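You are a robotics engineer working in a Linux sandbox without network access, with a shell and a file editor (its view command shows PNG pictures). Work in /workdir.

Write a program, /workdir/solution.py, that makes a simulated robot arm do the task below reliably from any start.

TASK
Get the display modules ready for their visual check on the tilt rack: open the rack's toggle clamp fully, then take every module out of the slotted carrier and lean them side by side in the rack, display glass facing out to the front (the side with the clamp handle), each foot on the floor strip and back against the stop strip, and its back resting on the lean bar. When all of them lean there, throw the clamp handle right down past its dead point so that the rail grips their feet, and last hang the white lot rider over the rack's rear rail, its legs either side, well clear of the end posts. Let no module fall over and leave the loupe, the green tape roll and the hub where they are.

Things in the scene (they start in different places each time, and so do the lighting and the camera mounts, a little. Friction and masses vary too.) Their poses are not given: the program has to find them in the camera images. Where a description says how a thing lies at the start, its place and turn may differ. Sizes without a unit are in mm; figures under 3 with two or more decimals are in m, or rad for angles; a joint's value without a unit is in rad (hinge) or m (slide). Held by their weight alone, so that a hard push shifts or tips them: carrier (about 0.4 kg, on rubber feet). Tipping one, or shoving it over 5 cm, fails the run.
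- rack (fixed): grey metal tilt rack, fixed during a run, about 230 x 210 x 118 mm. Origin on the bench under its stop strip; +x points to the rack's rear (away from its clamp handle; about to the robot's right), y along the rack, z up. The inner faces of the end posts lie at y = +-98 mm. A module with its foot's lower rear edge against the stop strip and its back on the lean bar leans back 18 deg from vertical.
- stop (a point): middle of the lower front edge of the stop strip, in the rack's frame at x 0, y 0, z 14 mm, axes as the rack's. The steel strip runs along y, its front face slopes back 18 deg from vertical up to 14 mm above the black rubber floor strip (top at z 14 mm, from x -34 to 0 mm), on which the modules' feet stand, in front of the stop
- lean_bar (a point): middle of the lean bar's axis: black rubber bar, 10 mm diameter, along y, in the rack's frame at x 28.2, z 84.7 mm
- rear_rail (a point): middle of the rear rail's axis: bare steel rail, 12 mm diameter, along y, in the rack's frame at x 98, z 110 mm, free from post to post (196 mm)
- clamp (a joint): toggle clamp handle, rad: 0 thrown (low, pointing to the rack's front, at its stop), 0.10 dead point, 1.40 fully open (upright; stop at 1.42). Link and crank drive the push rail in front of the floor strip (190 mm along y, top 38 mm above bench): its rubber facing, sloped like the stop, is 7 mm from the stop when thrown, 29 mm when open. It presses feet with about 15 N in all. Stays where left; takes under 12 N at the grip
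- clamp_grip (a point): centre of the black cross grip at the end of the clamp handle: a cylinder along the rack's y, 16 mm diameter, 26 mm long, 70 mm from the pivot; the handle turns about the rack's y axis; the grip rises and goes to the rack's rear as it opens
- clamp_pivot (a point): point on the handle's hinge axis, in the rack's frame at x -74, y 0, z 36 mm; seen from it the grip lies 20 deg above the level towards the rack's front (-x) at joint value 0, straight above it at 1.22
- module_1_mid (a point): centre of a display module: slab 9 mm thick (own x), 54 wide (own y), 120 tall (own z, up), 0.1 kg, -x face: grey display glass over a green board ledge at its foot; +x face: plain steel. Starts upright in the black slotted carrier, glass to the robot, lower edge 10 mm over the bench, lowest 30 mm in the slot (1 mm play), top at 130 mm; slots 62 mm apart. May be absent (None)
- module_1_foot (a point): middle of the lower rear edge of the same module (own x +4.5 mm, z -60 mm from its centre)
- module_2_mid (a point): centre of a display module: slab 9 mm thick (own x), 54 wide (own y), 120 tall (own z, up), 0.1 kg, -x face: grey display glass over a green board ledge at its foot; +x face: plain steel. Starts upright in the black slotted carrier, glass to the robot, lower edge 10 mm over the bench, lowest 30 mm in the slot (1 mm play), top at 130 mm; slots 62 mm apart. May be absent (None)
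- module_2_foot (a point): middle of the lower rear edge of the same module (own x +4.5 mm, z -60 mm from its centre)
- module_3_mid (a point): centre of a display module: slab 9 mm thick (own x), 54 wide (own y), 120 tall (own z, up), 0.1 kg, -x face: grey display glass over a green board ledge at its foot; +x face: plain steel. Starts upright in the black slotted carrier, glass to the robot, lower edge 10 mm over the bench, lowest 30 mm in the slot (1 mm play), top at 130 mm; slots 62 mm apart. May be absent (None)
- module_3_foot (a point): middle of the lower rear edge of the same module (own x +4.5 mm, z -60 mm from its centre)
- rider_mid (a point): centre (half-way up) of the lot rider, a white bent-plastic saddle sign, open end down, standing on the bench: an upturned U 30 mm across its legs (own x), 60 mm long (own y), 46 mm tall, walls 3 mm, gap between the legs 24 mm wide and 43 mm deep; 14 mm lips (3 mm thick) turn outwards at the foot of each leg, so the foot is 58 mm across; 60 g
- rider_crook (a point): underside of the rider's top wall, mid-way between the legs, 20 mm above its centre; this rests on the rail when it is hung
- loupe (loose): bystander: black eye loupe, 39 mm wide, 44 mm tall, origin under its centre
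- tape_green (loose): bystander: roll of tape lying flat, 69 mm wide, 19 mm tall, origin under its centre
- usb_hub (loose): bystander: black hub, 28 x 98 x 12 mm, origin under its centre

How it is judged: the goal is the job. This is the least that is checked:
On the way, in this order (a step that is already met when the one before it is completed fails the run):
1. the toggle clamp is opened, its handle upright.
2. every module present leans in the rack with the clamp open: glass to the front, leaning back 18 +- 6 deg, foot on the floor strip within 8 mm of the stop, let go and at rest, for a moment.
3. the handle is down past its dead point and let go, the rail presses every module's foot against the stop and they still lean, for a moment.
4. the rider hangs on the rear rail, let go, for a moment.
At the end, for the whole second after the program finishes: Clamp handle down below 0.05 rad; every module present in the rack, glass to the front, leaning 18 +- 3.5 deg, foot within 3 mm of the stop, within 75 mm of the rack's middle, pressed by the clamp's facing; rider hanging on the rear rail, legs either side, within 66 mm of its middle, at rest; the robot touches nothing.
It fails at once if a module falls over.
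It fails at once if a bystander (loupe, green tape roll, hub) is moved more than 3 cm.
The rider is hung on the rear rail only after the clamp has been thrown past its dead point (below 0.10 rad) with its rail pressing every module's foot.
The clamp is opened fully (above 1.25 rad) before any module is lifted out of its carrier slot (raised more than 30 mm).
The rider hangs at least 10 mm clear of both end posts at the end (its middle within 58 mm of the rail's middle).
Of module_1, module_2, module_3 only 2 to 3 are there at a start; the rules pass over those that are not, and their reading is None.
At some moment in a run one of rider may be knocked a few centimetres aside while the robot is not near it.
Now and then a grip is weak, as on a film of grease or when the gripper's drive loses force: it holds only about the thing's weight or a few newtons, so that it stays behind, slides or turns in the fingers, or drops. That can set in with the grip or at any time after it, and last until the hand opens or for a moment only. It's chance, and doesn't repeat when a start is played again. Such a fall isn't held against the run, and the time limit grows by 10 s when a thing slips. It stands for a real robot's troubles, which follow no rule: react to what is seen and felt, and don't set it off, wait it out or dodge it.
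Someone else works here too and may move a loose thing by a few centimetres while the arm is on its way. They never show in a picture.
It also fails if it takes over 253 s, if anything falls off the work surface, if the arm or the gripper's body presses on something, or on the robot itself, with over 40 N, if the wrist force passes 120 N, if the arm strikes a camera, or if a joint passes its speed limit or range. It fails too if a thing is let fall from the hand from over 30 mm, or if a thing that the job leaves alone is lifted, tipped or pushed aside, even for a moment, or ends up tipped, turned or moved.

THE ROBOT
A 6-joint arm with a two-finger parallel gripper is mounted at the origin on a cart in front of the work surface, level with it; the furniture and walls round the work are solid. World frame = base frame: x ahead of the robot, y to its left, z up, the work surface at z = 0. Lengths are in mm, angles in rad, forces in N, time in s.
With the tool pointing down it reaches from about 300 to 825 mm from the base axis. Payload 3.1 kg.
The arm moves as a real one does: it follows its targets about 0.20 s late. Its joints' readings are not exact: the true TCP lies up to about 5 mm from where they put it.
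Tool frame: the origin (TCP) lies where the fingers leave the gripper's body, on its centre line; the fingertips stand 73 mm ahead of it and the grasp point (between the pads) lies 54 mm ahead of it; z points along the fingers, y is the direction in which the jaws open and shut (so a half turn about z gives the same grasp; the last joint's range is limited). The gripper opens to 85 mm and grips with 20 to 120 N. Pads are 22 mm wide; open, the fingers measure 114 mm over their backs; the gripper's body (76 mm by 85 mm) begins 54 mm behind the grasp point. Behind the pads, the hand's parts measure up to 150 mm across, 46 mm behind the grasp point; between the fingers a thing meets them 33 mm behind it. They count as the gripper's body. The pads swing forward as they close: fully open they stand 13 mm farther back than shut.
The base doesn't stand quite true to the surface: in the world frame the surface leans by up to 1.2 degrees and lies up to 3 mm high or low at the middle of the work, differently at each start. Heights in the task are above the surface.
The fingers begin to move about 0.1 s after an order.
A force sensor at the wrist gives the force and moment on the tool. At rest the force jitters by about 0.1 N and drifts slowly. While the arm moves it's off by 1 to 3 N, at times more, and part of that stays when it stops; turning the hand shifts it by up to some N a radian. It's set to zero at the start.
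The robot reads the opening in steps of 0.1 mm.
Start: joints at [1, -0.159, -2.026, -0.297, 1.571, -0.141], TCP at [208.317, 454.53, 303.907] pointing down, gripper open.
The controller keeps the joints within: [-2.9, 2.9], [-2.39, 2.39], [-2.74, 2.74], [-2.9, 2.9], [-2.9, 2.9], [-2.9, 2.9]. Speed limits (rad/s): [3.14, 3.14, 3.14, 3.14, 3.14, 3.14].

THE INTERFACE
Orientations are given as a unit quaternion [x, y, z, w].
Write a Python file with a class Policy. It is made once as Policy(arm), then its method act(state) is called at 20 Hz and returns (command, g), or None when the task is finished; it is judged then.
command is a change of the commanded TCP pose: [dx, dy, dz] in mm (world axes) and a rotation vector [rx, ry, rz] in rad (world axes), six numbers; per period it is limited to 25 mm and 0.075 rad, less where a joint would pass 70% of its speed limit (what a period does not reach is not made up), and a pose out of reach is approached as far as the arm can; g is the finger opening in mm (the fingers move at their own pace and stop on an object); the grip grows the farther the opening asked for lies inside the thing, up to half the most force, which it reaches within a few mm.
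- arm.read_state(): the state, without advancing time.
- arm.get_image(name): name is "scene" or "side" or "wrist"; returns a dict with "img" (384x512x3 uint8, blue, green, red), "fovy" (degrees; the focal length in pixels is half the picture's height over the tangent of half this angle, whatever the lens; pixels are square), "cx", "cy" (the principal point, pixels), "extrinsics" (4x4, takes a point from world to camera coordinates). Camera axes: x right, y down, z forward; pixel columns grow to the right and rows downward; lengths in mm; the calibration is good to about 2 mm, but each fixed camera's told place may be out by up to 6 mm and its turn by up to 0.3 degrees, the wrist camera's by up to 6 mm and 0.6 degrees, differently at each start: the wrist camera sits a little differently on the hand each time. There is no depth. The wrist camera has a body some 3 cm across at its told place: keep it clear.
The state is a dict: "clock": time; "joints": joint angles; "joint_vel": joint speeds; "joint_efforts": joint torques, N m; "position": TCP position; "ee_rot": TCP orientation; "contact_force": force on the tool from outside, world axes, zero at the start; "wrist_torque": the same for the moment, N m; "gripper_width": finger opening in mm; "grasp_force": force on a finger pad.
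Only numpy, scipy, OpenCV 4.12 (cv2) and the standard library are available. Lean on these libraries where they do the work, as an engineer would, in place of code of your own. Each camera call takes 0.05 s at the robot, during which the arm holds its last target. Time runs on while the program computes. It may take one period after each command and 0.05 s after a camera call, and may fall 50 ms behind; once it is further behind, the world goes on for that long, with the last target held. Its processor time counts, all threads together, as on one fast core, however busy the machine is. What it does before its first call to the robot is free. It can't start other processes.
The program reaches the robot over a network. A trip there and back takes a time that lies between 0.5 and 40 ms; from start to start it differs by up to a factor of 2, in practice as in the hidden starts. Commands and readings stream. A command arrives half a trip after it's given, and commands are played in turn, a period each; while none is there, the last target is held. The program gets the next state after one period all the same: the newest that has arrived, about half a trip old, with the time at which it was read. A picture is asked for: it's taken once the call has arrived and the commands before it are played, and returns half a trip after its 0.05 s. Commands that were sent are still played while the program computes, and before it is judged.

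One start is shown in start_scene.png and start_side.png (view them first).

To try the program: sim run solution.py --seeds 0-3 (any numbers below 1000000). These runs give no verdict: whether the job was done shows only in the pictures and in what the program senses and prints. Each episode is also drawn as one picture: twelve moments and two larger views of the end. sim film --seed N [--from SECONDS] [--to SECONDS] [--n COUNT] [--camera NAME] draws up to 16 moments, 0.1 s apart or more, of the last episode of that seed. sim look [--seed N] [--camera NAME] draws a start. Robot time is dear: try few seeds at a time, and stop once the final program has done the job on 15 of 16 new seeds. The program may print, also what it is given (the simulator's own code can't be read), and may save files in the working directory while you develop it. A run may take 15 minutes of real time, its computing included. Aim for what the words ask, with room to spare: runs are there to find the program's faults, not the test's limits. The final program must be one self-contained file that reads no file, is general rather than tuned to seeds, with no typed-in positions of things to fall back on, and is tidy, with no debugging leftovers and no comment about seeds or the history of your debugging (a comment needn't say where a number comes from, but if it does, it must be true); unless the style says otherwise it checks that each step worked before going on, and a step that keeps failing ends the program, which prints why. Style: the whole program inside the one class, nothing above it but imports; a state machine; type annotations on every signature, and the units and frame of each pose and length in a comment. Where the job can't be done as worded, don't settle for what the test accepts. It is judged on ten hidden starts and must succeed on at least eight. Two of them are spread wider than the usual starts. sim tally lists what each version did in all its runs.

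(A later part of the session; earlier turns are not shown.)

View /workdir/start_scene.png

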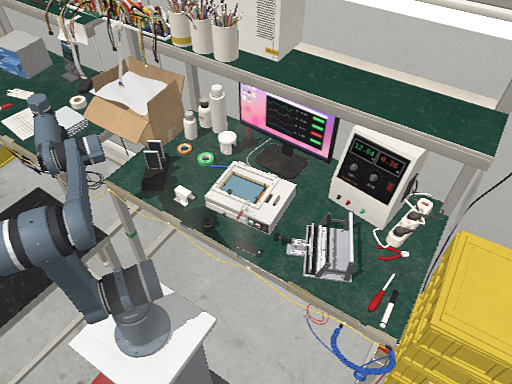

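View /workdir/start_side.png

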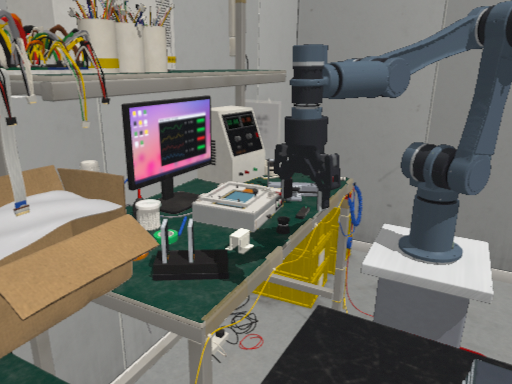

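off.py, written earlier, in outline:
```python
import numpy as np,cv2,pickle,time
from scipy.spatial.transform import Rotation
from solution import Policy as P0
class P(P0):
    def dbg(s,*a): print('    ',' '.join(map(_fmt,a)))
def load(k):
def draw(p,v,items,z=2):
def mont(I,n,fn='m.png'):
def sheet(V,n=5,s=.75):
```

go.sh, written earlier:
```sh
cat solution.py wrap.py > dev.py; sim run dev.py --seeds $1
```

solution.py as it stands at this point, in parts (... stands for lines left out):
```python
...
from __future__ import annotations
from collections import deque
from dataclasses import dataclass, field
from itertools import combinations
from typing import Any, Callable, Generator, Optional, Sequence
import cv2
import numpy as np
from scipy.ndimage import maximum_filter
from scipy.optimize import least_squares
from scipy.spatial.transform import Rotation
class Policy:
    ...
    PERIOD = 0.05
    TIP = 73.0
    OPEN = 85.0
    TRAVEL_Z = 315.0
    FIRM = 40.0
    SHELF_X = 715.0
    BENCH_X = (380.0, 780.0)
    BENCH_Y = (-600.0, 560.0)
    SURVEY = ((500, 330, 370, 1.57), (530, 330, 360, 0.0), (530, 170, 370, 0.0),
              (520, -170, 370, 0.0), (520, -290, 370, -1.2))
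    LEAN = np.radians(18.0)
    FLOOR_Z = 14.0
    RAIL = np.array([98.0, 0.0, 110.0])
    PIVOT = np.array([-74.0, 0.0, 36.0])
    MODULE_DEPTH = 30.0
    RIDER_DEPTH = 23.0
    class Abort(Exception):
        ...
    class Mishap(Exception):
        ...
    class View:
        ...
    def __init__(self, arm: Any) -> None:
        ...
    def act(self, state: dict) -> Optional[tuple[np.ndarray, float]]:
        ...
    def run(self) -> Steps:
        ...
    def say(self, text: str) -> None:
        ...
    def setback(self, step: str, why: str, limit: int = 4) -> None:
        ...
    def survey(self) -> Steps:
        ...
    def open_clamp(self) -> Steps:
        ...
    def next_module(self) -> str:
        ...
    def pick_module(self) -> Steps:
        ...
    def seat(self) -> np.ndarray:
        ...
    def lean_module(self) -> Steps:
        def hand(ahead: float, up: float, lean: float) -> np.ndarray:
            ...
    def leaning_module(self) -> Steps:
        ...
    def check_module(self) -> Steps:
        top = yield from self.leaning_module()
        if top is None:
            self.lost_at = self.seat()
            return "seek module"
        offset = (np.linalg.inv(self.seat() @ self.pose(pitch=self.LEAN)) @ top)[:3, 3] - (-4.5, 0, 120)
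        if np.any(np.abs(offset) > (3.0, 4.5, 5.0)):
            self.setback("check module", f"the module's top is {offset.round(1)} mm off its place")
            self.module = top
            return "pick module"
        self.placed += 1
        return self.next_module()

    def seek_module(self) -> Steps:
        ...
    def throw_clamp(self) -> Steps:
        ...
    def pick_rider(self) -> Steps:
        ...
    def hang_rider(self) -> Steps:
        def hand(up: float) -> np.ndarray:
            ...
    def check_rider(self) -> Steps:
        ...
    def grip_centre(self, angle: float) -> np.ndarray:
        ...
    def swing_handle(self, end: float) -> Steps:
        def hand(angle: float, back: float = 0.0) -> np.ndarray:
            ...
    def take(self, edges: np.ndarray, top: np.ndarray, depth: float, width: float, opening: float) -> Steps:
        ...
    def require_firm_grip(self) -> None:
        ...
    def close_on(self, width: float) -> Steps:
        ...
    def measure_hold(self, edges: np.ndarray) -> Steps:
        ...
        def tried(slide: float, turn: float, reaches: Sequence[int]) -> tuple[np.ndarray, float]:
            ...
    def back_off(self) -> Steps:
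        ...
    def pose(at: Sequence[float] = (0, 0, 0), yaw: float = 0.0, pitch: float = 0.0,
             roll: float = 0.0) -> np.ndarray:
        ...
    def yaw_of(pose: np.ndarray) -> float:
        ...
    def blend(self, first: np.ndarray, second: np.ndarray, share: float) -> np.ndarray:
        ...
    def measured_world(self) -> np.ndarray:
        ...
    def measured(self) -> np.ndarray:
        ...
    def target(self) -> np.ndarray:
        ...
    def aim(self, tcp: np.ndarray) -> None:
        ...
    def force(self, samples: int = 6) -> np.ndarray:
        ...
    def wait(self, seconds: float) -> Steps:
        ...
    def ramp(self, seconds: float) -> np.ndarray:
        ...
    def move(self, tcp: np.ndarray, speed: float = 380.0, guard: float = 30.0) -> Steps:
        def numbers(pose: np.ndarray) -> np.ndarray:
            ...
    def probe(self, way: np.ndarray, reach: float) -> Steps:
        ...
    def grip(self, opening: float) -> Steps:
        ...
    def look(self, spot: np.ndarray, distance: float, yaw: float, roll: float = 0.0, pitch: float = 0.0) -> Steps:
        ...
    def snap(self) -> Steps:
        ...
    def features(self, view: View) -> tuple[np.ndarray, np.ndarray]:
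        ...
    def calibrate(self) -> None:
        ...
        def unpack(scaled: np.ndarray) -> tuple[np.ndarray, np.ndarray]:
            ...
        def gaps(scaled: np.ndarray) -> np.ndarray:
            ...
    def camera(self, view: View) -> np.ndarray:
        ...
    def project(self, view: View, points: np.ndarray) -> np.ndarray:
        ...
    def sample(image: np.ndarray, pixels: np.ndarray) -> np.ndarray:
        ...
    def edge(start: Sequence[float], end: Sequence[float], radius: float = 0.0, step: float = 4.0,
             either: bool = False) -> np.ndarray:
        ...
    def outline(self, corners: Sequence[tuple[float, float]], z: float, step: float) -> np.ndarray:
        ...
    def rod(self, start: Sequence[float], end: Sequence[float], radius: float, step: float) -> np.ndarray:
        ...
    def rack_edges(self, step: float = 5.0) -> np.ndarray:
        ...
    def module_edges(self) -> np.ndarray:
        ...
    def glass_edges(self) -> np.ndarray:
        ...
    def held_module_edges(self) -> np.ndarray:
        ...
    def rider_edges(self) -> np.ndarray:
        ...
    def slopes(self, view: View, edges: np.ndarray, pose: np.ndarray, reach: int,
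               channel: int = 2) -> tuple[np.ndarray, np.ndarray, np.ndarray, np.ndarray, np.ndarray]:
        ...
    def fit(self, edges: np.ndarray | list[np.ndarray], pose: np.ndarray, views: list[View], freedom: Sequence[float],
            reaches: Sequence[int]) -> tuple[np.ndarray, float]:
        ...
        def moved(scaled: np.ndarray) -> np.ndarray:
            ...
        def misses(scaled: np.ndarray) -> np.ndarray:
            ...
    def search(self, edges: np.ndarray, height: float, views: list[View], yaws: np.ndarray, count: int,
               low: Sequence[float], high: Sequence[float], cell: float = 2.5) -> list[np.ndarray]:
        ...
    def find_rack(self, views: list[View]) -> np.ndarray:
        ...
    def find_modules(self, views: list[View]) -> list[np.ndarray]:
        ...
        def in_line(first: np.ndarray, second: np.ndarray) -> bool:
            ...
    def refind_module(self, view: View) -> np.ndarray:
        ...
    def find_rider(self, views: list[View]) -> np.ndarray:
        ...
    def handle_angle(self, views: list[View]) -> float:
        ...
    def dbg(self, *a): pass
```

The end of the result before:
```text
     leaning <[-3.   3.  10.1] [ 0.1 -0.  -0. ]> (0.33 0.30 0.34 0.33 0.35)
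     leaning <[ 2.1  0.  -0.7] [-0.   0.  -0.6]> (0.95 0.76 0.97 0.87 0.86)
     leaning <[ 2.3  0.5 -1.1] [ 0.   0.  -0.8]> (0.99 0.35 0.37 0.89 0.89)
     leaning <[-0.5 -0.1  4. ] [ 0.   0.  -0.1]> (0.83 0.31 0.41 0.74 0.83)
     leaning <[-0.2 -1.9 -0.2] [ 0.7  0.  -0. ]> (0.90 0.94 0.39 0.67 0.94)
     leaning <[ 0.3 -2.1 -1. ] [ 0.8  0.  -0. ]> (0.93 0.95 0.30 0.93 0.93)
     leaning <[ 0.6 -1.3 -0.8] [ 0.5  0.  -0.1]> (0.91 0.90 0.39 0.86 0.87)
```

```bash
cd /workdir; sed -i 's/(3.0, 4.5, 5.0)/(3.0, 4.5, 7.5)/' solution.py; sh go.sh 5-8 | grep -v -e racks -e hold2 -e firm
```

```text
seed 5: ran (86.57 s, 2.4 s of it while the program computed)
  peaks (forces smoothed over 0.04 s; joint_speed as a share of its limit): {'wrist_N': 24.94, 'joint_speed': 0.72}; upsets: ['rider knocked at 20.5 s']
  printed:
    log 6
    [   0.0 s] survey
         10.3 calib [-1.856  5.198  0.331 -0.008  0.003 -0.001  0.733  0.008  0.017] 323 0.21
         17.9 calib [-1.792  5.515  0.412 -0.009  0.002 -0.     0.24   0.008  0.019] 1139 0.29
         17.9 rack <[ 4.979e+02 -2.780e+02  1.000e-01] [-71.2   0.    0. ]> 0.81
         17.9 handle 0.02 0.64
         17.9 modules (<[542.8 268.1 130. ] [-7.1  0.   0. ]> 1.00) (<[481.7 275.7 130. ] [-7.2  0.   0. ]> 0.97) (<[420.8 283.6 130. ] [-7.  0.  0.]> 1.00)
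         17.9 riders (<[414.4 173.6  46. ] [1.4 0.  0. ]> 0.84) (0.57 0.21 0.23 0.19)
    [  17.9 s] open clamp
         24.2 handle grip 24.31 58.18 [-12.12    6.744   7.68 ]
         29.2 give [-0.862 -0.627  0.   ] [17.786  9.593 10.959] 1.46 24.18 56.12
         29.7 swing True 6.74 [-0.453  7.443 -1.057]
         33.0 handle 1.33 0.47
    [  33.0 s] pick module
         37.1 refind (<[419.6 283.  130. ] [-7.  0.  0.]> 1.00) (<[480.5 275.1 130. ] [-7.1  0.   0. ]> 1.00) (<[390.1 245.4 130. ] [0.2 0.  0. ]> 0.53) (<[440.8 222.  130. ] [3.7 0.  0. ]> 0.63)
         38.2 hover <[-0.3  0.   0. ] [-0.2  0.   0. ]> 1.00
    [  43.2 s] lean module
         46.0 hold <[-1.1  0.1 -4.3] [-0.   0.  -0.2]> 0.75 60.85
         48.1 hold <[-0.8  0.1 -1.7] [-0.   0.  -0.3]> 0.80 60.85
         51.1 floor True [0.552 0.314 1.694 1.   ]
    [  52.3 s] check module
         54.6 leaning <[-0.7 -1.   4.6] [ 0.2  0.  -0. ]> (0.80 0.81 0.39 0.79 0.80)
    [  54.6 s] pick module
         57.3 refind (<[480.1 274.9 130. ] [-6.8  0.   0. ]> 1.00) (<[541.1 267.3 130. ] [-6.9  0.   0. ]> 1.00) (<[462.9 218.5 130. ] [3.9 0.  0. ]> 0.39) (<[491.  218.7 130. ] [5.4 0.  0. ]> 0.47)
         58.4 hover <[-0.3 -0.1  0. ] [-0.3  0.   0. ]> 0.95
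    [  63.4 s] lean module
         66.2 hold <[-0.8  0.  -1.9] [-0.   0.  -0.3]> 0.84 61.11
         68.3 hold <[-0.9  0.1 -1. ] [-0.   0.  -0.3]> 0.84 61.11
         71.5 floor True [0.425 0.327 1.029 1.   ]
    [  72.8 s] check module
         75.0 leaning <[-0.7 -0.8  4.1] [ 0.1 -0.  -0.1]> (0.84 0.36 0.38 0.78 0.84)
    [  75.0 s] pick module
         77.9 refind (<[540.  266.6 130. ] [-6.4  0.   0. ]> 1.00) (<[512.6 220.3 130. ] [6.8 0.  0. ]> 0.68) (<[485.7 216.  130. ] [4.2 0.  0. ]> 0.42) (<[488.7 277.4 130. ] [-6.3  0.   0. ]> 0.58)
         79.0 hover <[ 4.2 -5.9  0. ] [8.2 0.  0. ]> 0.24
    [  80.6 s] the thing is no longer under the hand; trying again
    [  80.6 s] seek module
    [  80.6 s] pick module
         81.5 refind (<[539.8 266.5 130. ] [-6.9  0.   0. ]> 1.00) (<[501.5 198.  130. ] [5.6 0.  0. ]> 0.68) (<[475.  179.8 130. ] [6.1 0.  0. ]> 0.45) (<[478.9 261.  130. ] [-6.5  0.   0. ]> 0.32)
         82.6 hover <[ 1.  -5.2  0. ] [-1.4  0.   0. ]> 0.21
    [  84.2 s] the thing is no longer under the hand; trying again
    [  84.2 s] seek module
    [  84.2 s] pick module
         85.2 refind (<[537.8 251.9 130. ] [-7.1  0.   0. ]> 0.53) (<[499.  174.2 130. ] [4.9 0.  0. ]> 0.61) (<[469.8 187.5 130. ] [3.1 0.  0. ]> 0.39) (<[441.5 237.6 130. ] [-17.4   0.    0. ]> 0.34)
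    [  85.2 s] giving up in state 'pick module': the module is no longer in the carrier
seed 6: ran (150.06 s, 3.35 s of it while the program computed)
  peaks (forces smoothed over 0.04 s; joint_speed as a share of its limit): {'wrist_N': 31.56, 'joint_speed': 0.65}; upsets: ['rider knocked at 7.7 s']
  printed:
    log 5
    [   0.0 s] survey
         10.3 calib [-2.014  1.849  0.205 -0.     0.004  0.004 17.659  0.022  0.003] 348 0.23
         17.8 calib [-2.614 -0.577  5.573 -0.001  0.005  0.002 13.02   0.025  0.005] 1180 0.33
         17.8 rack <[ 5.245e+02 -3.320e+02  1.000e-01] [-70.3   0.    0. ]> 0.85
         17.8 handle 0.01 0.69
         17.8 modules (<[554.2 416.9 130. ] [16.7  0.   0. ]> 0.96) (<[495.4 399.3 130. ] [16.8  0.   0. ]> 0.96) (<[435.9 382.1 130. ] [17.  0.  0.]> 0.98) (<[439.8 257.5 130. ] [-0.8  0.   0. ]> 0.62)
         17.8 riders (<[507.5 208.1  46. ] [153.   0.   0.]> 0.74) (0.47 0.19 0.33 0.26)
    [  17.8 s] open clamp
         24.1 handle grip 24.31 58.16 [-13.317   8.658   6.737]
         29.1 give [-0.322 -0.954  0.   ] [16.038 10.785 13.123] 1.46 24.18 56.21
         29.6 swing True 6.76 [-3.555  6.564 -1.736]
         32.9 handle 1.34 0.50
    [  32.9 s] pick module
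         37.5 refind (<[493.9 399.1 130. ] [16.7  0.   0. ]> 1.00) (<[435.3 382.  130. ] [16.7  0.   0. ]> 1.00) (<[391.2 425.6 130. ] [-0.1  0.   0. ]> 0.34) (<[389.3 352.1 130. ] [0.1 0.  0. ]> 0.34)
         38.6 hover <[-0.5  0.5  0. ] [-0.1  0.   0. ]> 1.00
    [  43.6 s] lean module
         47.0 hold <[-1.6 -0.   0.6] [ 0.   0.  -0.9]> 0.90 60.49
         49.1 hold <[-1.7  0.   0.7] [-0.   0.  -0.8]> 0.94 60.48
         52.1 floor True [0.26  0.169 2.061 1.   ]
    [  53.2 s] check module
         55.5 leaning <[-0.  -2.5 -0.7] [0.4 0.  0. ]> (0.94 0.95 0.41 0.91 0.94)
    [  55.5 s] pick module
         59.0 refind (<[492.3 398.1 130. ] [16.8  0.   0. ]> 1.00) (<[550.8 415.9 130. ] [17.1  0.   0. ]> 1.00) (<[434.9 409.4 130. ] [17.4  0.   0. ]> 0.29) (<[511.4 454.1 130. ] [37.  0.  0.]> 0.32)
         60.1 hover <[-0.5  0.4  0. ] [0.3 0.  0. ]> 1.00
    [  65.5 s] the grip went weak; trying again
    [  65.5 s] seek module
    [  65.5 s] pick module
         66.6 refind (<[550.8 415.9 130. ] [17.  0.  0.]> 1.00) (<[491.8 398.3 130. ] [17.  0.  0.]> 1.00) (<[511.4 453.3 130. ] [37.1  0.   0. ]> 0.32) (<[434.7 408.3 130. ] [18.  0.  0.]> 0.29)
         67.7 hover <[-0.5  0.3  0. ] [0.2 0.  0. ]> 1.00
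    [  72.7 s] lean module
         76.2 hold <[-1.6 -0.   0.8] [ 0.   0.  -0.8]> 0.90 60.86
         78.3 hold <[-1.6  0.   0.6] [-0.   0.  -0.7]> 0.98 60.86
         81.4 floor True [0.155 0.167 1.196 1.   ]
    [  82.5 s] check module
         84.8 leaning <[ 0.  -2.2 -1.2] [0.5 0.  0. ]> (0.95 0.96 0.38 0.84 0.93)
    [  84.8 s] pick module
         88.5 refind (<[548.4 414.9 130. ] [17.3  0.   0. ]> 1.00) (<[497.8 404.4 130. ] [18.  0.  0.]> 0.42) (<[513.3 460.7 130. ] [38.3  0.   0. ]> 0.24) (<[513.1 360.7 130. ] [10.9  0.   0. ]> 0.29)
         89.6 hover <[-0.4  0.3  0. ] [0.4 0.  0. ]> 1.00
    [  94.6 s] lean module
         98.2 hold <[-1.5 -0.   1. ] [ 0.   0.  -0.9]> 0.88 60.53
         100.4 hold <[-1.6  0.   0.8] [ 0.   0.  -0.6]> 0.96 60.51
         103.7 floor True [0.047 0.174 0.325 1.   ]
    [ 104.8 s] check module
         107.0 leaning <[ 0.  -2.1 -1.5] [0.5 0.  0. ]> (1.00 0.86 0.38 0.81 0.84)
    [ 107.0 s] throw clamp
         111.4 handle grip 24.31 58.76 [-4.674 -2.019  3.034]
         116.3 give [ 0.266 -2.4    0.   ] [30.383 19.543 19.419] -0.05 24.18 61.37
         116.8 swing True 9.98 [-7.065 -2.85  10.349]
         119.8 handle 0.09 0.68
    [ 119.8 s] the handle only got down to 0.09 rad; trying again
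    [ 119.8 s] throw clamp
         122.7 handle grip 24.31 58.28 [-13.267   7.943   5.778]
         124.9 give [-2.974 -1.755  0.   ] [26.089 16.675  5.516] -0.05 24.31 58.45
         125.4 swing True 4.48 [-6.495  4.343  6.629]
         128.4 handle 0.01 0.69
    [ 128.4 s] pick rider
         132.3 riders (<[507.8 251.9  46. ] [153.   0.   0.]> 0.77) (0.24 0.19 0.14 0.11)
         133.8 hover <[-0.3  0.7  0. ] [-0.1  0.   0. ]> 0.77
    [ 138.3 s] hang rider
         141.7 hold <[-0.4 -0.9 -2.9] [0. 0. 0.]> 0.65 62.28
         145.3 rail True [ 0.141  0.249 -1.263]
    [ 146.4 s] check rider
         148.7 hung <[-0.2 -0.7 -1. ] [ 0.2 -0.1  0.5]> 0.79
    [ 148.7 s] done
seed 7: ran (134.16 s, 2.98 s of it while the program computed)
  peaks (forces smoothed over 0.04 s; joint_speed as a share of its limit): {'wrist_N': 24.42, 'joint_speed': 0.53}; upsets: ['rider knocked at 12.3 s']
  printed:
    log 8
    [   0.0 s] survey
         10.3 calib [ 2.257  2.105 -0.259  0.002 -0.002  0.006  0.669 -0.003  0.016] 323 0.22
         17.8 calib [ 1.94   0.365  2.365  0.001 -0.001  0.004 -0.837  0.001  0.017] 974 0.32
         17.8 rack <[ 5.177e+02 -3.430e+02  3.000e-01] [-71.9   0.    0. ]> 0.79
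         17.8 handle 0.02 0.64
         17.8 modules (<[556.2 393.9 130. ] [28.2  0.   0. ]> 1.00) (<[502.1 364.7 130. ] [28.2  0.   0. ]> 1.00) (<[447.6 336.2 130. ] [28.6  0.   0. ]> 0.93) (<[443.  253.7 130. ] [-0.3  0.   0. ]> 0.71)
         17.8 riders (<[507.8 197.4  46. ] [156.9   0.    0. ]> 0.81) (0.49 0.20 0.41 0.25)
    [  17.8 s] open clamp
         24.1 handle grip 24.18 58.08 [-10.759   6.843   6.013]
         29.1 give [-0.197 -0.759  0.   ] [17.109  9.654 11.286] 1.46 24.05 53.54
         29.6 swing True 3.95 [ 0.247  5.766 -5.512]
         32.9 handle 1.34 0.46
    [  32.9 s] pick module
         37.7 refind (<[446.8 335.5 130. ] [28.2  0.   0. ]> 1.00) (<[500.7 364.6 130. ] [28.3  0.   0. ]> 1.00) (<[394.6 291.2 130. ] [8.8 0.  0. ]> 0.18) (<[393.4 329.9 130. ] [-0.1  0.   0. ]> 0.39)
         38.8 hover <[-0.5  0.3  0. ] [-0.  0.  0.]> 0.84
    [  43.8 s] lean module
         47.0 hold <[-1.1 -0.  -0.8] [ 0.   0.  -0.6]> 0.82 60.75
         49.2 hold <[-1.2  0.  -0.7] [-0.   0.  -0.6]> 0.98 60.72
         52.2 floor True [0.333 0.151 1.563 1.   ]
    [  53.5 s] check module
         55.7 leaning <[ 0.2 -2.  -0.7] [ 0.3  0.  -0. ]> (0.95 0.95 0.48 0.96 0.86)
    [  55.7 s] pick module
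         59.2 refind (<[498.9 363.7 130. ] [28.5  0.   0. ]> 1.00) (<[552.9 392.9 130. ] [28.4  0.   0. ]> 1.00) (<[450.2 308.4 130. ] [41.9  0.   0. ]> 0.29) (<[452.5 343.4 130. ] [29.1  0.   0. ]> 0.37)
         60.3 hover <[-0.5  0.2  0. ] [-0.  0.  0.]> 1.00
    [  65.3 s] lean module
         68.7 hold <[-1.  -0.  -0.6] [ 0.   0.  -0.7]> 0.82 60.58
         70.8 hold <[-1.1  0.  -0.7] [-0.   0.  -0.5]> 0.98 60.56
         74.0 floor True [0.27  0.155 0.718 1.   ]
    [  75.3 s] check module
         77.5 leaning <[ 0.1 -1.5 -1.1] [ 0.4  0.  -0. ]> (0.91 0.97 0.46 0.82 0.82)
    [  77.5 s] pick module
         81.2 refind (<[551.2 392.2 130. ] [28.8  0.   0. ]> 1.00) (<[504.6 371.8 130. ] [29.2  0.   0. ]> 0.37) (<[612.9 408.6 130. ] [50.7  0.   0. ]> 0.34) (<[503.6 403.2 130. ] [28.6  0.   0. ]> 0.26)
         82.2 hover <[-0.5  0.2  0. ] [-0.  0.  0.]> 1.00
    [  87.3 s] lean module
         90.9 hold <[-1.2 -0.   0.5] [ 0.   0.  -0.6]> 0.84 60.51
         93.0 hold <[-1.3 -0.   0.6] [-0.   0.  -0.6]> 1.00 60.49
         96.3 floor True [ 0.11   0.121 -0.024  1.   ]
    [  97.5 s] check module
         99.8 leaning <[ 0.2 -2.  -1.8] [0.6 0.  0. ]> (0.97 0.89 0.41 0.97 0.90)
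    [  99.8 s] throw clamp
         104.1 handle grip 24.18 58.41 [-1.761 -0.254  1.718]
         109.0 give [-0.676 -1.226  0.   ] [17.569 14.362 14.153] -0.05 24.18 60.35
         109.5 swing True 6.98 [-4.965 -0.999  7.483]
         112.5 handle 0.01 0.62
    [ 112.5 s] pick rider
         116.5 riders (<[454.9 214.   46. ] [156.9   0.    0. ]> 0.89) (0.24 0.13 0.24 0.24)
         117.9 hover <[-0.5  0.1  0. ] [-0.  0.  0.]> 0.75
    [ 122.5 s] hang rider
         125.7 hold <[-0.1 -0.5 -2.7] [-0.   0.  -0.1]> 0.49 62.22
         129.3 rail True [ 0.093  0.509 -1.149]
    [ 130.5 s] check rider
         132.7 hung <[ 0.2 -0.2 -0.9] [0.2 0.4 0.5]> 0.78
    [ 132.7 s] done
seed 8: ran (112.49 s, 2.99 s of it while the program computed)
  peaks (forces smoothed over 0.04 s; joint_speed as a share of its limit): {'wrist_N': 24.65, 'joint_speed': 0.55}; upsets: ['rider knocked at 24.7 s', 'rider was moved 16 mm at 40.0 s']
  printed:
    log 7
    [   0.0 s] survey
         10.3 calib [ 2.268  0.729 -0.622 -0.009 -0.002  0.002  7.675  0.013 -0.002] 338 0.23
         18.0 calib [ 1.822 -1.015  2.663 -0.01  -0.001  0.001  4.987  0.016 -0.   ] 1109 0.32
         18.0 rack <[ 5.254e+02 -3.014e+02  4.000e-01] [-65.5   0.    0. ]> 0.87
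         18.0 handle 0.02 0.61
         18.0 modules (<[563.  395.5 130. ] [23.9  0.   0. ]> 1.00) (<[506.9 370.4 130. ] [24.  0.  0.]> 1.00) (<[439.8 250.3 130. ] [-0.2  0.   0. ]> 0.67)
         18.0 riders (<[597.7 287.8  46. ] [169.3   0.    0. ]> 0.74) (0.51 0.21 0.25 0.21)
    [  18.0 s] open clamp
         24.5 handle grip 24.18 58.08 [-8.052  3.284  2.217]
         29.5 give [-1.539 -1.211  0.   ] [19.748 13.617 10.641] 1.46 24.18 54.80
         30.0 swing True 3.57 [-3.068  4.234 -5.987]
         33.3 handle 1.31 0.43
    [  33.3 s] pick module
         37.9 refind (<[506.4 370.3 130. ] [23.9  0.   0. ]> 1.00) (<[562.4 395.4 130. ] [24.1  0.   0. ]> 1.00) (<[457.1 355.7 130. ] [23.7  0.   0. ]> 0.47) (<[560.  345.2 130. ] [-9.5  0.   0. ]> 0.58)
         39.0 hover <[-0.3  0.5  0. ] [0. 0. 0.]> 1.00
    [  44.0 s] lean module
         47.2 hold <[-1.6 -0.1  2.1] [ 0.   0.  -0.7]> 0.88 60.59
         49.3 hold <[-1.7 -0.   2.1] [-0.   0.  -0.7]> 0.98 60.57
         52.5 floor True [0.076 0.16  0.749 1.   ]
    [  53.8 s] check module
         56.0 leaning <[ 0.  -2.5 -1. ] [ 0.7  0.  -0. ]> (0.93 0.94 0.35 0.93 0.94)
    [  56.0 s] pick module
         59.4 refind (<[560.7 394.3 130. ] [24.3  0.   0. ]> 1.00) (<[621.  416.5 130. ] [20.9  0.   0. ]> 0.32) (<[511.6 379.9 130. ] [24.1  0.   0. ]> 0.47) (<[528.7 333.6 130. ] [22.  0.  0.]> 0.29)
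         60.5 hover <[-0.4  0.3  0. ] [-0.3  0.   0. ]> 0.76
    [  65.5 s] lean module
         68.9 hold <[-1.6 -0.1  2.3] [ 0.   0.  -0.7]> 0.90 60.52
         71.1 hold <[-1.7 -0.   2.4] [-0.   0.  -0.8]> 0.94 60.51
         74.3 floor True [-0.102  0.111  0.229  1.   ]
    [  75.6 s] check module
         77.8 leaning <[ 0.1 -2.6 -1.5] [ 0.5  0.  -0. ]> (0.95 0.91 0.38 0.95 0.96)
    [  77.8 s] throw clamp
         82.1 handle grip 24.18 58.63 [-3.525 -1.441  4.365]
         86.9 give [-0.872 -1.865  0.   ] [22.143 15.326  9.514] -0.05 24.18 60.34
         87.4 swing True 7.08 [-1.494 -4.013  6.477]
         90.5 handle 0.01 0.74
    [  90.5 s] pick rider
         94.3 riders (<[629.3 338.6  46. ] [169.3   0.    0. ]> 0.69) (0.28 0.25 0.35 0.16)
         95.9 hover <[0.1 0.6 0. ] [0. 0. 0.]> 0.73
    [ 100.4 s] hang rider
         103.9 hold <[-0.5 -0.8 -2.2] [-0.   0.   0.1]> 0.60 62.38
         107.7 rail True [ 0.174  0.255 -0.543]
    [ 108.8 s] check rider
         111.1 hung <[-0.3 -0.3 -0.8] [ 0.1 -0.1  0.4]> 0.80
    [ 111.1 s] done
seed 5 drawn, picture: /workdir/pics/film_12_5.png
seed 6 drawn, picture: /workdir/pics/film_12_6.png
seed 7 drawn, picture: /workdir/pics/film_12_7.png
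seed 8 drawn, picture: /workdir/pics/film_12_8.png
4 run
```

```bash
cd /workdir; cat >> off.py <<'E'
def at(V,t): return min(V,key=lambda v:abs(v.st['clock']-t))
def swing(p,S,a,b,k=3):
  Ri=np.linalg.inv(p.bench@p.rack)
  for _,st,g,o in S[::k]:
    if a<st['clock']<b:
      p.reading=st;T=Ri@p.measured_world();G=Ri@g;c=(T@[0,0,57,1])[:3]-p.PIVOT;d=(G@[0,0,57,1])[:3]-p.PIVOT;an=np.arctan2(c[2],-c[0])-.349
      print('%.2f a=%.2f/%.2f r=%.1f/%.1f y=%.1f/%.1f'%(st['clock'],an,np.arctan2(d[2],-d[0])-.349,np.hypot(c[0],c[2]),np.hypot(d[0],d[2]),c[1],d[1]),(Ri[:3,:3]@st['contact_force']@p.grip_centre(an)[:3,:3]).round(1),'%.1f %.0f'%(st['gripper_width'],st['grasp_force']),np.abs(st['joint_vel']).max().round(2))
E
python3 -c "
from off import *
p,V,S,_=load(5)
swing(p,S,110.8,117);print();swing(p,S,26.5,29.7)
e=np.vstack([p.rod((0,-12,0),(0,12,0),-8.,2.),*(p.edge((4*s,-13*s,0),(-4*s,-13*s,0),step=2.) for s in (1,-1))])
I=[]
for t,a in ((31.6,1.34),(32.9,1.34),(118.6,.09),(119.8,.09),(127.2,.01),(128.4,.01)):
  I.append(draw(p,at(V,t),[(e,p.rack@p.grip_centre(a))],5)[350:950,1000:1600])
p,V,S,_=load(6);top=p.rack@p.pose((0,61.5,14),pitch=p.LEAN)@p.pose((-4.5,0,120))
I+=[draw(p,at(V,t),[(m,top)],5)[400:1000,1000:1600] for t,m in ((53.6,p.module_edges()),(54.6,p.glass_edges()))]
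mont(I,4)
for k in (5,6,7,8):
  p,V,S,_=load(k);J=np.array([s[1]['joint_vel'] for s in S]);i=np.abs(J).max(1).argmax();print(S[i][1]['clock'],J[i],np.abs([s[1]['joints'] for s in S]).max(0))
"
```

View /workdir/m.png

View /workdir/pics/film_12_7.png

```text
110.82 a=1.34/1.34 r=70.7/70.0 y=0.0/0.0 [ 0.9 -2.3  5.3] 48.0 0 0.02
110.97 a=1.34/1.34 r=70.3/70.0 y=0.0/0.0 [ 0.9 -2.4  5.4] 48.0 0 0.0
111.12 a=1.34/1.34 r=70.1/70.0 y=0.0/0.0 [ 1.  -2.3  5.4] 32.2 0 0.0
111.27 a=1.34/1.34 r=70.4/70.0 y=-0.5/0.0 [-2.8 -8.5  5. ] 24.3 59 0.03
111.42 a=1.35/1.34 r=70.4/70.0 y=-0.5/-0.0 [-1.7 -7.7  5.5] 24.3 59 0.01
111.57 a=1.35/1.34 r=70.4/70.0 y=-0.5/-0.1 [-1.8 -7.5  5.4] 24.3 59 0.0
111.72 a=1.35/1.33 r=70.4/70.0 y=-0.5/-0.1 [-1.8 -7.6  5.4] 24.3 59 0.0
111.87 a=1.34/1.32 r=70.4/70.0 y=-0.5/-0.1 [-1.8 -6.8  5.8] 24.3 59 0.05
112.02 a=1.34/1.29 r=70.4/70.0 y=-0.5/-0.2 [-2.3 -7.7  6.1] 24.3 59 0.1
112.17 a=1.32/1.26 r=70.4/70.0 y=-0.5/-0.2 [-1.7 -7.6  6.5] 24.3 59 0.16
112.32 a=1.30/1.22 r=70.3/70.0 y=-0.5/-0.3 [-1.3 -7.7  6.9] 24.3 59 0.22
112.47 a=1.26/1.18 r=70.3/70.0 y=-0.6/-0.3 [-0.4 -7.2  7.6] 24.3 59 0.27
112.62 a=1.23/1.13 r=70.3/70.0 y=-0.6/-0.3 [ 0.  -6.8  8.6] 24.3 59 0.33
112.77 a=1.18/1.07 r=70.3/70.0 y=-0.6/-0.3 [ 1.2 -5.8  9. ] 24.3 59 0.38
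112.92 a=1.13/1.01 r=70.2/70.0 y=-0.7/-0.3 [ 2.4 -5.9  9.6] 24.2 59 0.42
113.07 a=1.08/0.94 r=70.2/70.0 y=-0.7/-0.3 [ 3.9 -5.6 10.9] 24.2 59 0.46
113.22 a=1.02/0.87 r=70.1/70.0 y=-0.7/-0.3 [ 5.4 -4.7 12.1] 24.2 59 0.5
113.37 a=0.95/0.80 r=70.1/70.0 y=-0.8/-0.3 [ 6.5 -4.6 12.9] 24.2 59 0.54
113.52 a=0.89/0.72 r=70.1/69.9 y=-0.8/-0.3 [ 8.1 -4.8 13.7] 24.2 59 0.57
113.67 a=0.82/0.65 r=70.1/69.9 y=-0.9/-0.3 [ 8.5 -4.  13.7] 24.2 59 0.59
113.82 a=0.76/0.57 r=70.0/69.8 y=-0.9/-0.3 [ 8.9 -4.3 14.5] 24.2 59 0.61
113.97 a=0.69/0.49 r=70.0/69.7 y=-0.9/-0.3 [ 9.9 -4.  14.8] 24.2 59 0.62
114.12 a=0.63/0.42 r=70.3/69.4 y=-1.2/-0.3 [33.   5.5 15.2] 24.2 58 0.63
114.27 a=0.57/0.35 r=70.3/68.9 y=-1.2/-0.2 [28.1  2.6 14.9] 24.2 58 0.64
114.42 a=0.52/0.28 r=70.1/68.6 y=-1.0/-0.2 [15.9 -4.6 15. ] 24.2 59 0.64
114.57 a=0.46/0.22 r=69.9/68.6 y=-0.8/-0.3 [  3.6 -12.4  14.8] 24.2 60 0.63
114.72 a=0.41/0.16 r=69.8/68.6 y=-0.7/-0.5 [ -6.5 -17.2  15.6] 24.2 61 0.6
114.87 a=0.35/0.11 r=69.8/68.7 y=-0.6/-0.7 [-13.1 -20.6  16.4] 24.2 62 0.56
115.02 a=0.29/0.07 r=69.8/69.0 y=-0.6/-1.0 [-16.  -21.6  16.5] 24.2 62 0.51
115.17 a=0.24/0.03 r=69.9/69.2 y=-0.6/-1.3 [-14.5 -21.1  16.7] 24.2 62 0.45
115.32 a=0.20/-0.00 r=69.9/69.4 y=-0.7/-1.6 [-12.5 -19.4  17.2] 24.2 62 0.39
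115.47 a=0.14/-0.03 r=69.9/69.6 y=-0.7/-1.8 [ -5.1 -15.9  14.5] 24.2 62 0.32
115.62 a=0.11/-0.04 r=69.9/69.6 y=-0.7/-1.9 [ -2.9 -14.   14.2] 24.2 62 0.25
115.77 a=0.09/-0.05 r=69.9/69.7 y=-0.7/-2.1 [ -1.7 -12.5  14.5] 24.2 62 0.17
115.92 a=0.08/-0.05 r=69.9/69.7 y=-0.8/-2.2 [ -0.7 -11.7  14.4] 24.2 62 0.09
116.07 a=0.08/-0.05 r=69.9/69.7 y=-0.8/-2.3 [  0.3 -10.7  14.4] 24.2 61 0.03
116.22 a=0.08/-0.05 r=69.9/69.7 y=-0.8/-2.4 [  1.2 -10.1  14.3] 24.2 61 0.01
116.37 a=0.08/-0.05 r=69.9/69.7 y=-0.8/-2.4 [ 1.9 -9.5 14.1] 24.2 61 0.0
116.52 a=0.01/-0.05 r=72.8/69.7 y=2.1/-2.4 [ 5.3 -1.2  4.6] 39.9 0 0.07
116.67 a=-0.03/-0.05 r=74.6/69.7 y=3.2/-2.4 [ 5.2 -2.2  3.5] 48.0 0 0.03
116.82 a=-0.05/-0.02 r=73.8/72.1 y=2.2/-2.3 [ 5.5 -2.1  4.2] 48.0 0 0.02
116.97 a=-0.07/0.09 r=73.9/83.8 y=1.0/-1.8 [ 6.1 -2.   4.5] 48.0 0 0.06

26.65 a=0.60/0.81 r=70.0/71.6 y=-0.6/-0.9 [-16.6 -13.4  -2.6] 24.2 59 0.63
26.80 a=0.68/0.89 r=70.3/71.7 y=-0.9/-1.0 [ 7.6 -1.9 -2.9] 24.2 58 0.62
26.95 a=0.75/0.96 r=70.4/71.5 y=-0.9/-1.0 [ 8.  -1.  -4.1] 24.2 58 0.61
27.10 a=0.82/1.04 r=70.3/71.5 y=-0.8/-1.0 [ 2.4 -4.  -6. ] 24.2 58 0.59
27.25 a=0.91/1.11 r=70.2/71.4 y=-0.8/-1.0 [ 5.1 -3.  -2.4] 24.2 58 0.56
27.40 a=0.98/1.17 r=70.2/71.4 y=-0.7/-1.0 [ 1.7 -5.  -4.6] 24.2 58 0.53
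27.55 a=1.06/1.23 r=70.0/71.3 y=-0.7/-1.0 [ 7.  -1.   0.3] 24.2 58 0.47
27.70 a=1.13/1.28 r=70.0/71.2 y=-0.6/-1.0 [ 4.5 -3.5 -2.1] 24.2 58 0.46
27.85 a=1.18/1.33 r=70.0/71.2 y=-0.5/-1.0 [ 2.2 -4.9 -3. ] 24.2 58 0.42
28.00 a=1.24/1.37 r=69.8/71.1 y=-0.8/-1.0 [ 6.4 -1.9  0.2] 24.2 57 0.36
28.15 a=1.30/1.40 r=69.6/71.0 y=-0.5/-1.0 [ 2.8 -1.   1.8] 24.2 57 0.32
28.30 a=1.34/1.43 r=69.6/70.9 y=-0.5/-1.0 [ 6.8 -1.7  1.1] 24.2 56 0.28
28.45 a=1.38/1.45 r=69.7/70.8 y=-0.5/-1.0 [ 6.2 -2.2 -0.3] 24.2 56 0.21
28.60 a=1.40/1.46 r=69.7/70.6 y=-0.4/-1.0 [ 5.4 -2.8 -0.4] 24.2 56 0.15
28.75 a=1.42/1.46 r=69.8/70.5 y=-0.4/-1.0 [ 5.  -2.9 -0.9] 24.2 56 0.09
28.90 a=1.43/1.46 r=69.8/70.4 y=-0.4/-1.0 [ 4.3 -3.3 -1.2] 24.2 56 0.03
29.05 a=1.43/1.46 r=69.8/70.4 y=-0.4/-1.0 [ 4.1 -3.5 -1.1] 24.2 56 0.01
29.20 a=1.43/1.46 r=69.8/70.3 y=-0.4/-1.0 [ 3.8 -3.6 -1.2] 24.2 56 0.0
29.35 a=1.46/1.46 r=70.3/70.3 y=-2.3/-1.0 [ 2.2 -7.9  6.3] 32.5 0 0.31
29.50 a=1.50/1.46 r=72.2/70.3 y=-4.6/-1.0 [-0.  -2.2  5.2] 48.0 0 0.04
29.65 a=1.53/1.46 r=72.1/71.0 y=-6.8/-0.9 [ 0.3 -2.8  5.8] 48.0 0 0.01
120.4417 [ 0.42  0.4  -0.7  -1.68 -0.67  0.31] [1.   0.64 2.52 1.74 1.83 1.98]
29.3667 [ 0.01  0.03 -0.03 -0.12 -0.01 -2.28] [1.   0.5  2.54 1.67 1.88 1.94]
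89.875 [-0.53 -0.12  0.91  1.71  0.77 -0.38] [1.   0.76 2.61 1.85 1.81 2.03]
111.9417 [-0.53 -0.14  0.86  1.65  0.8  -0.4 ] [1.   0.63 2.54 1.78 1.85 1.99]
```

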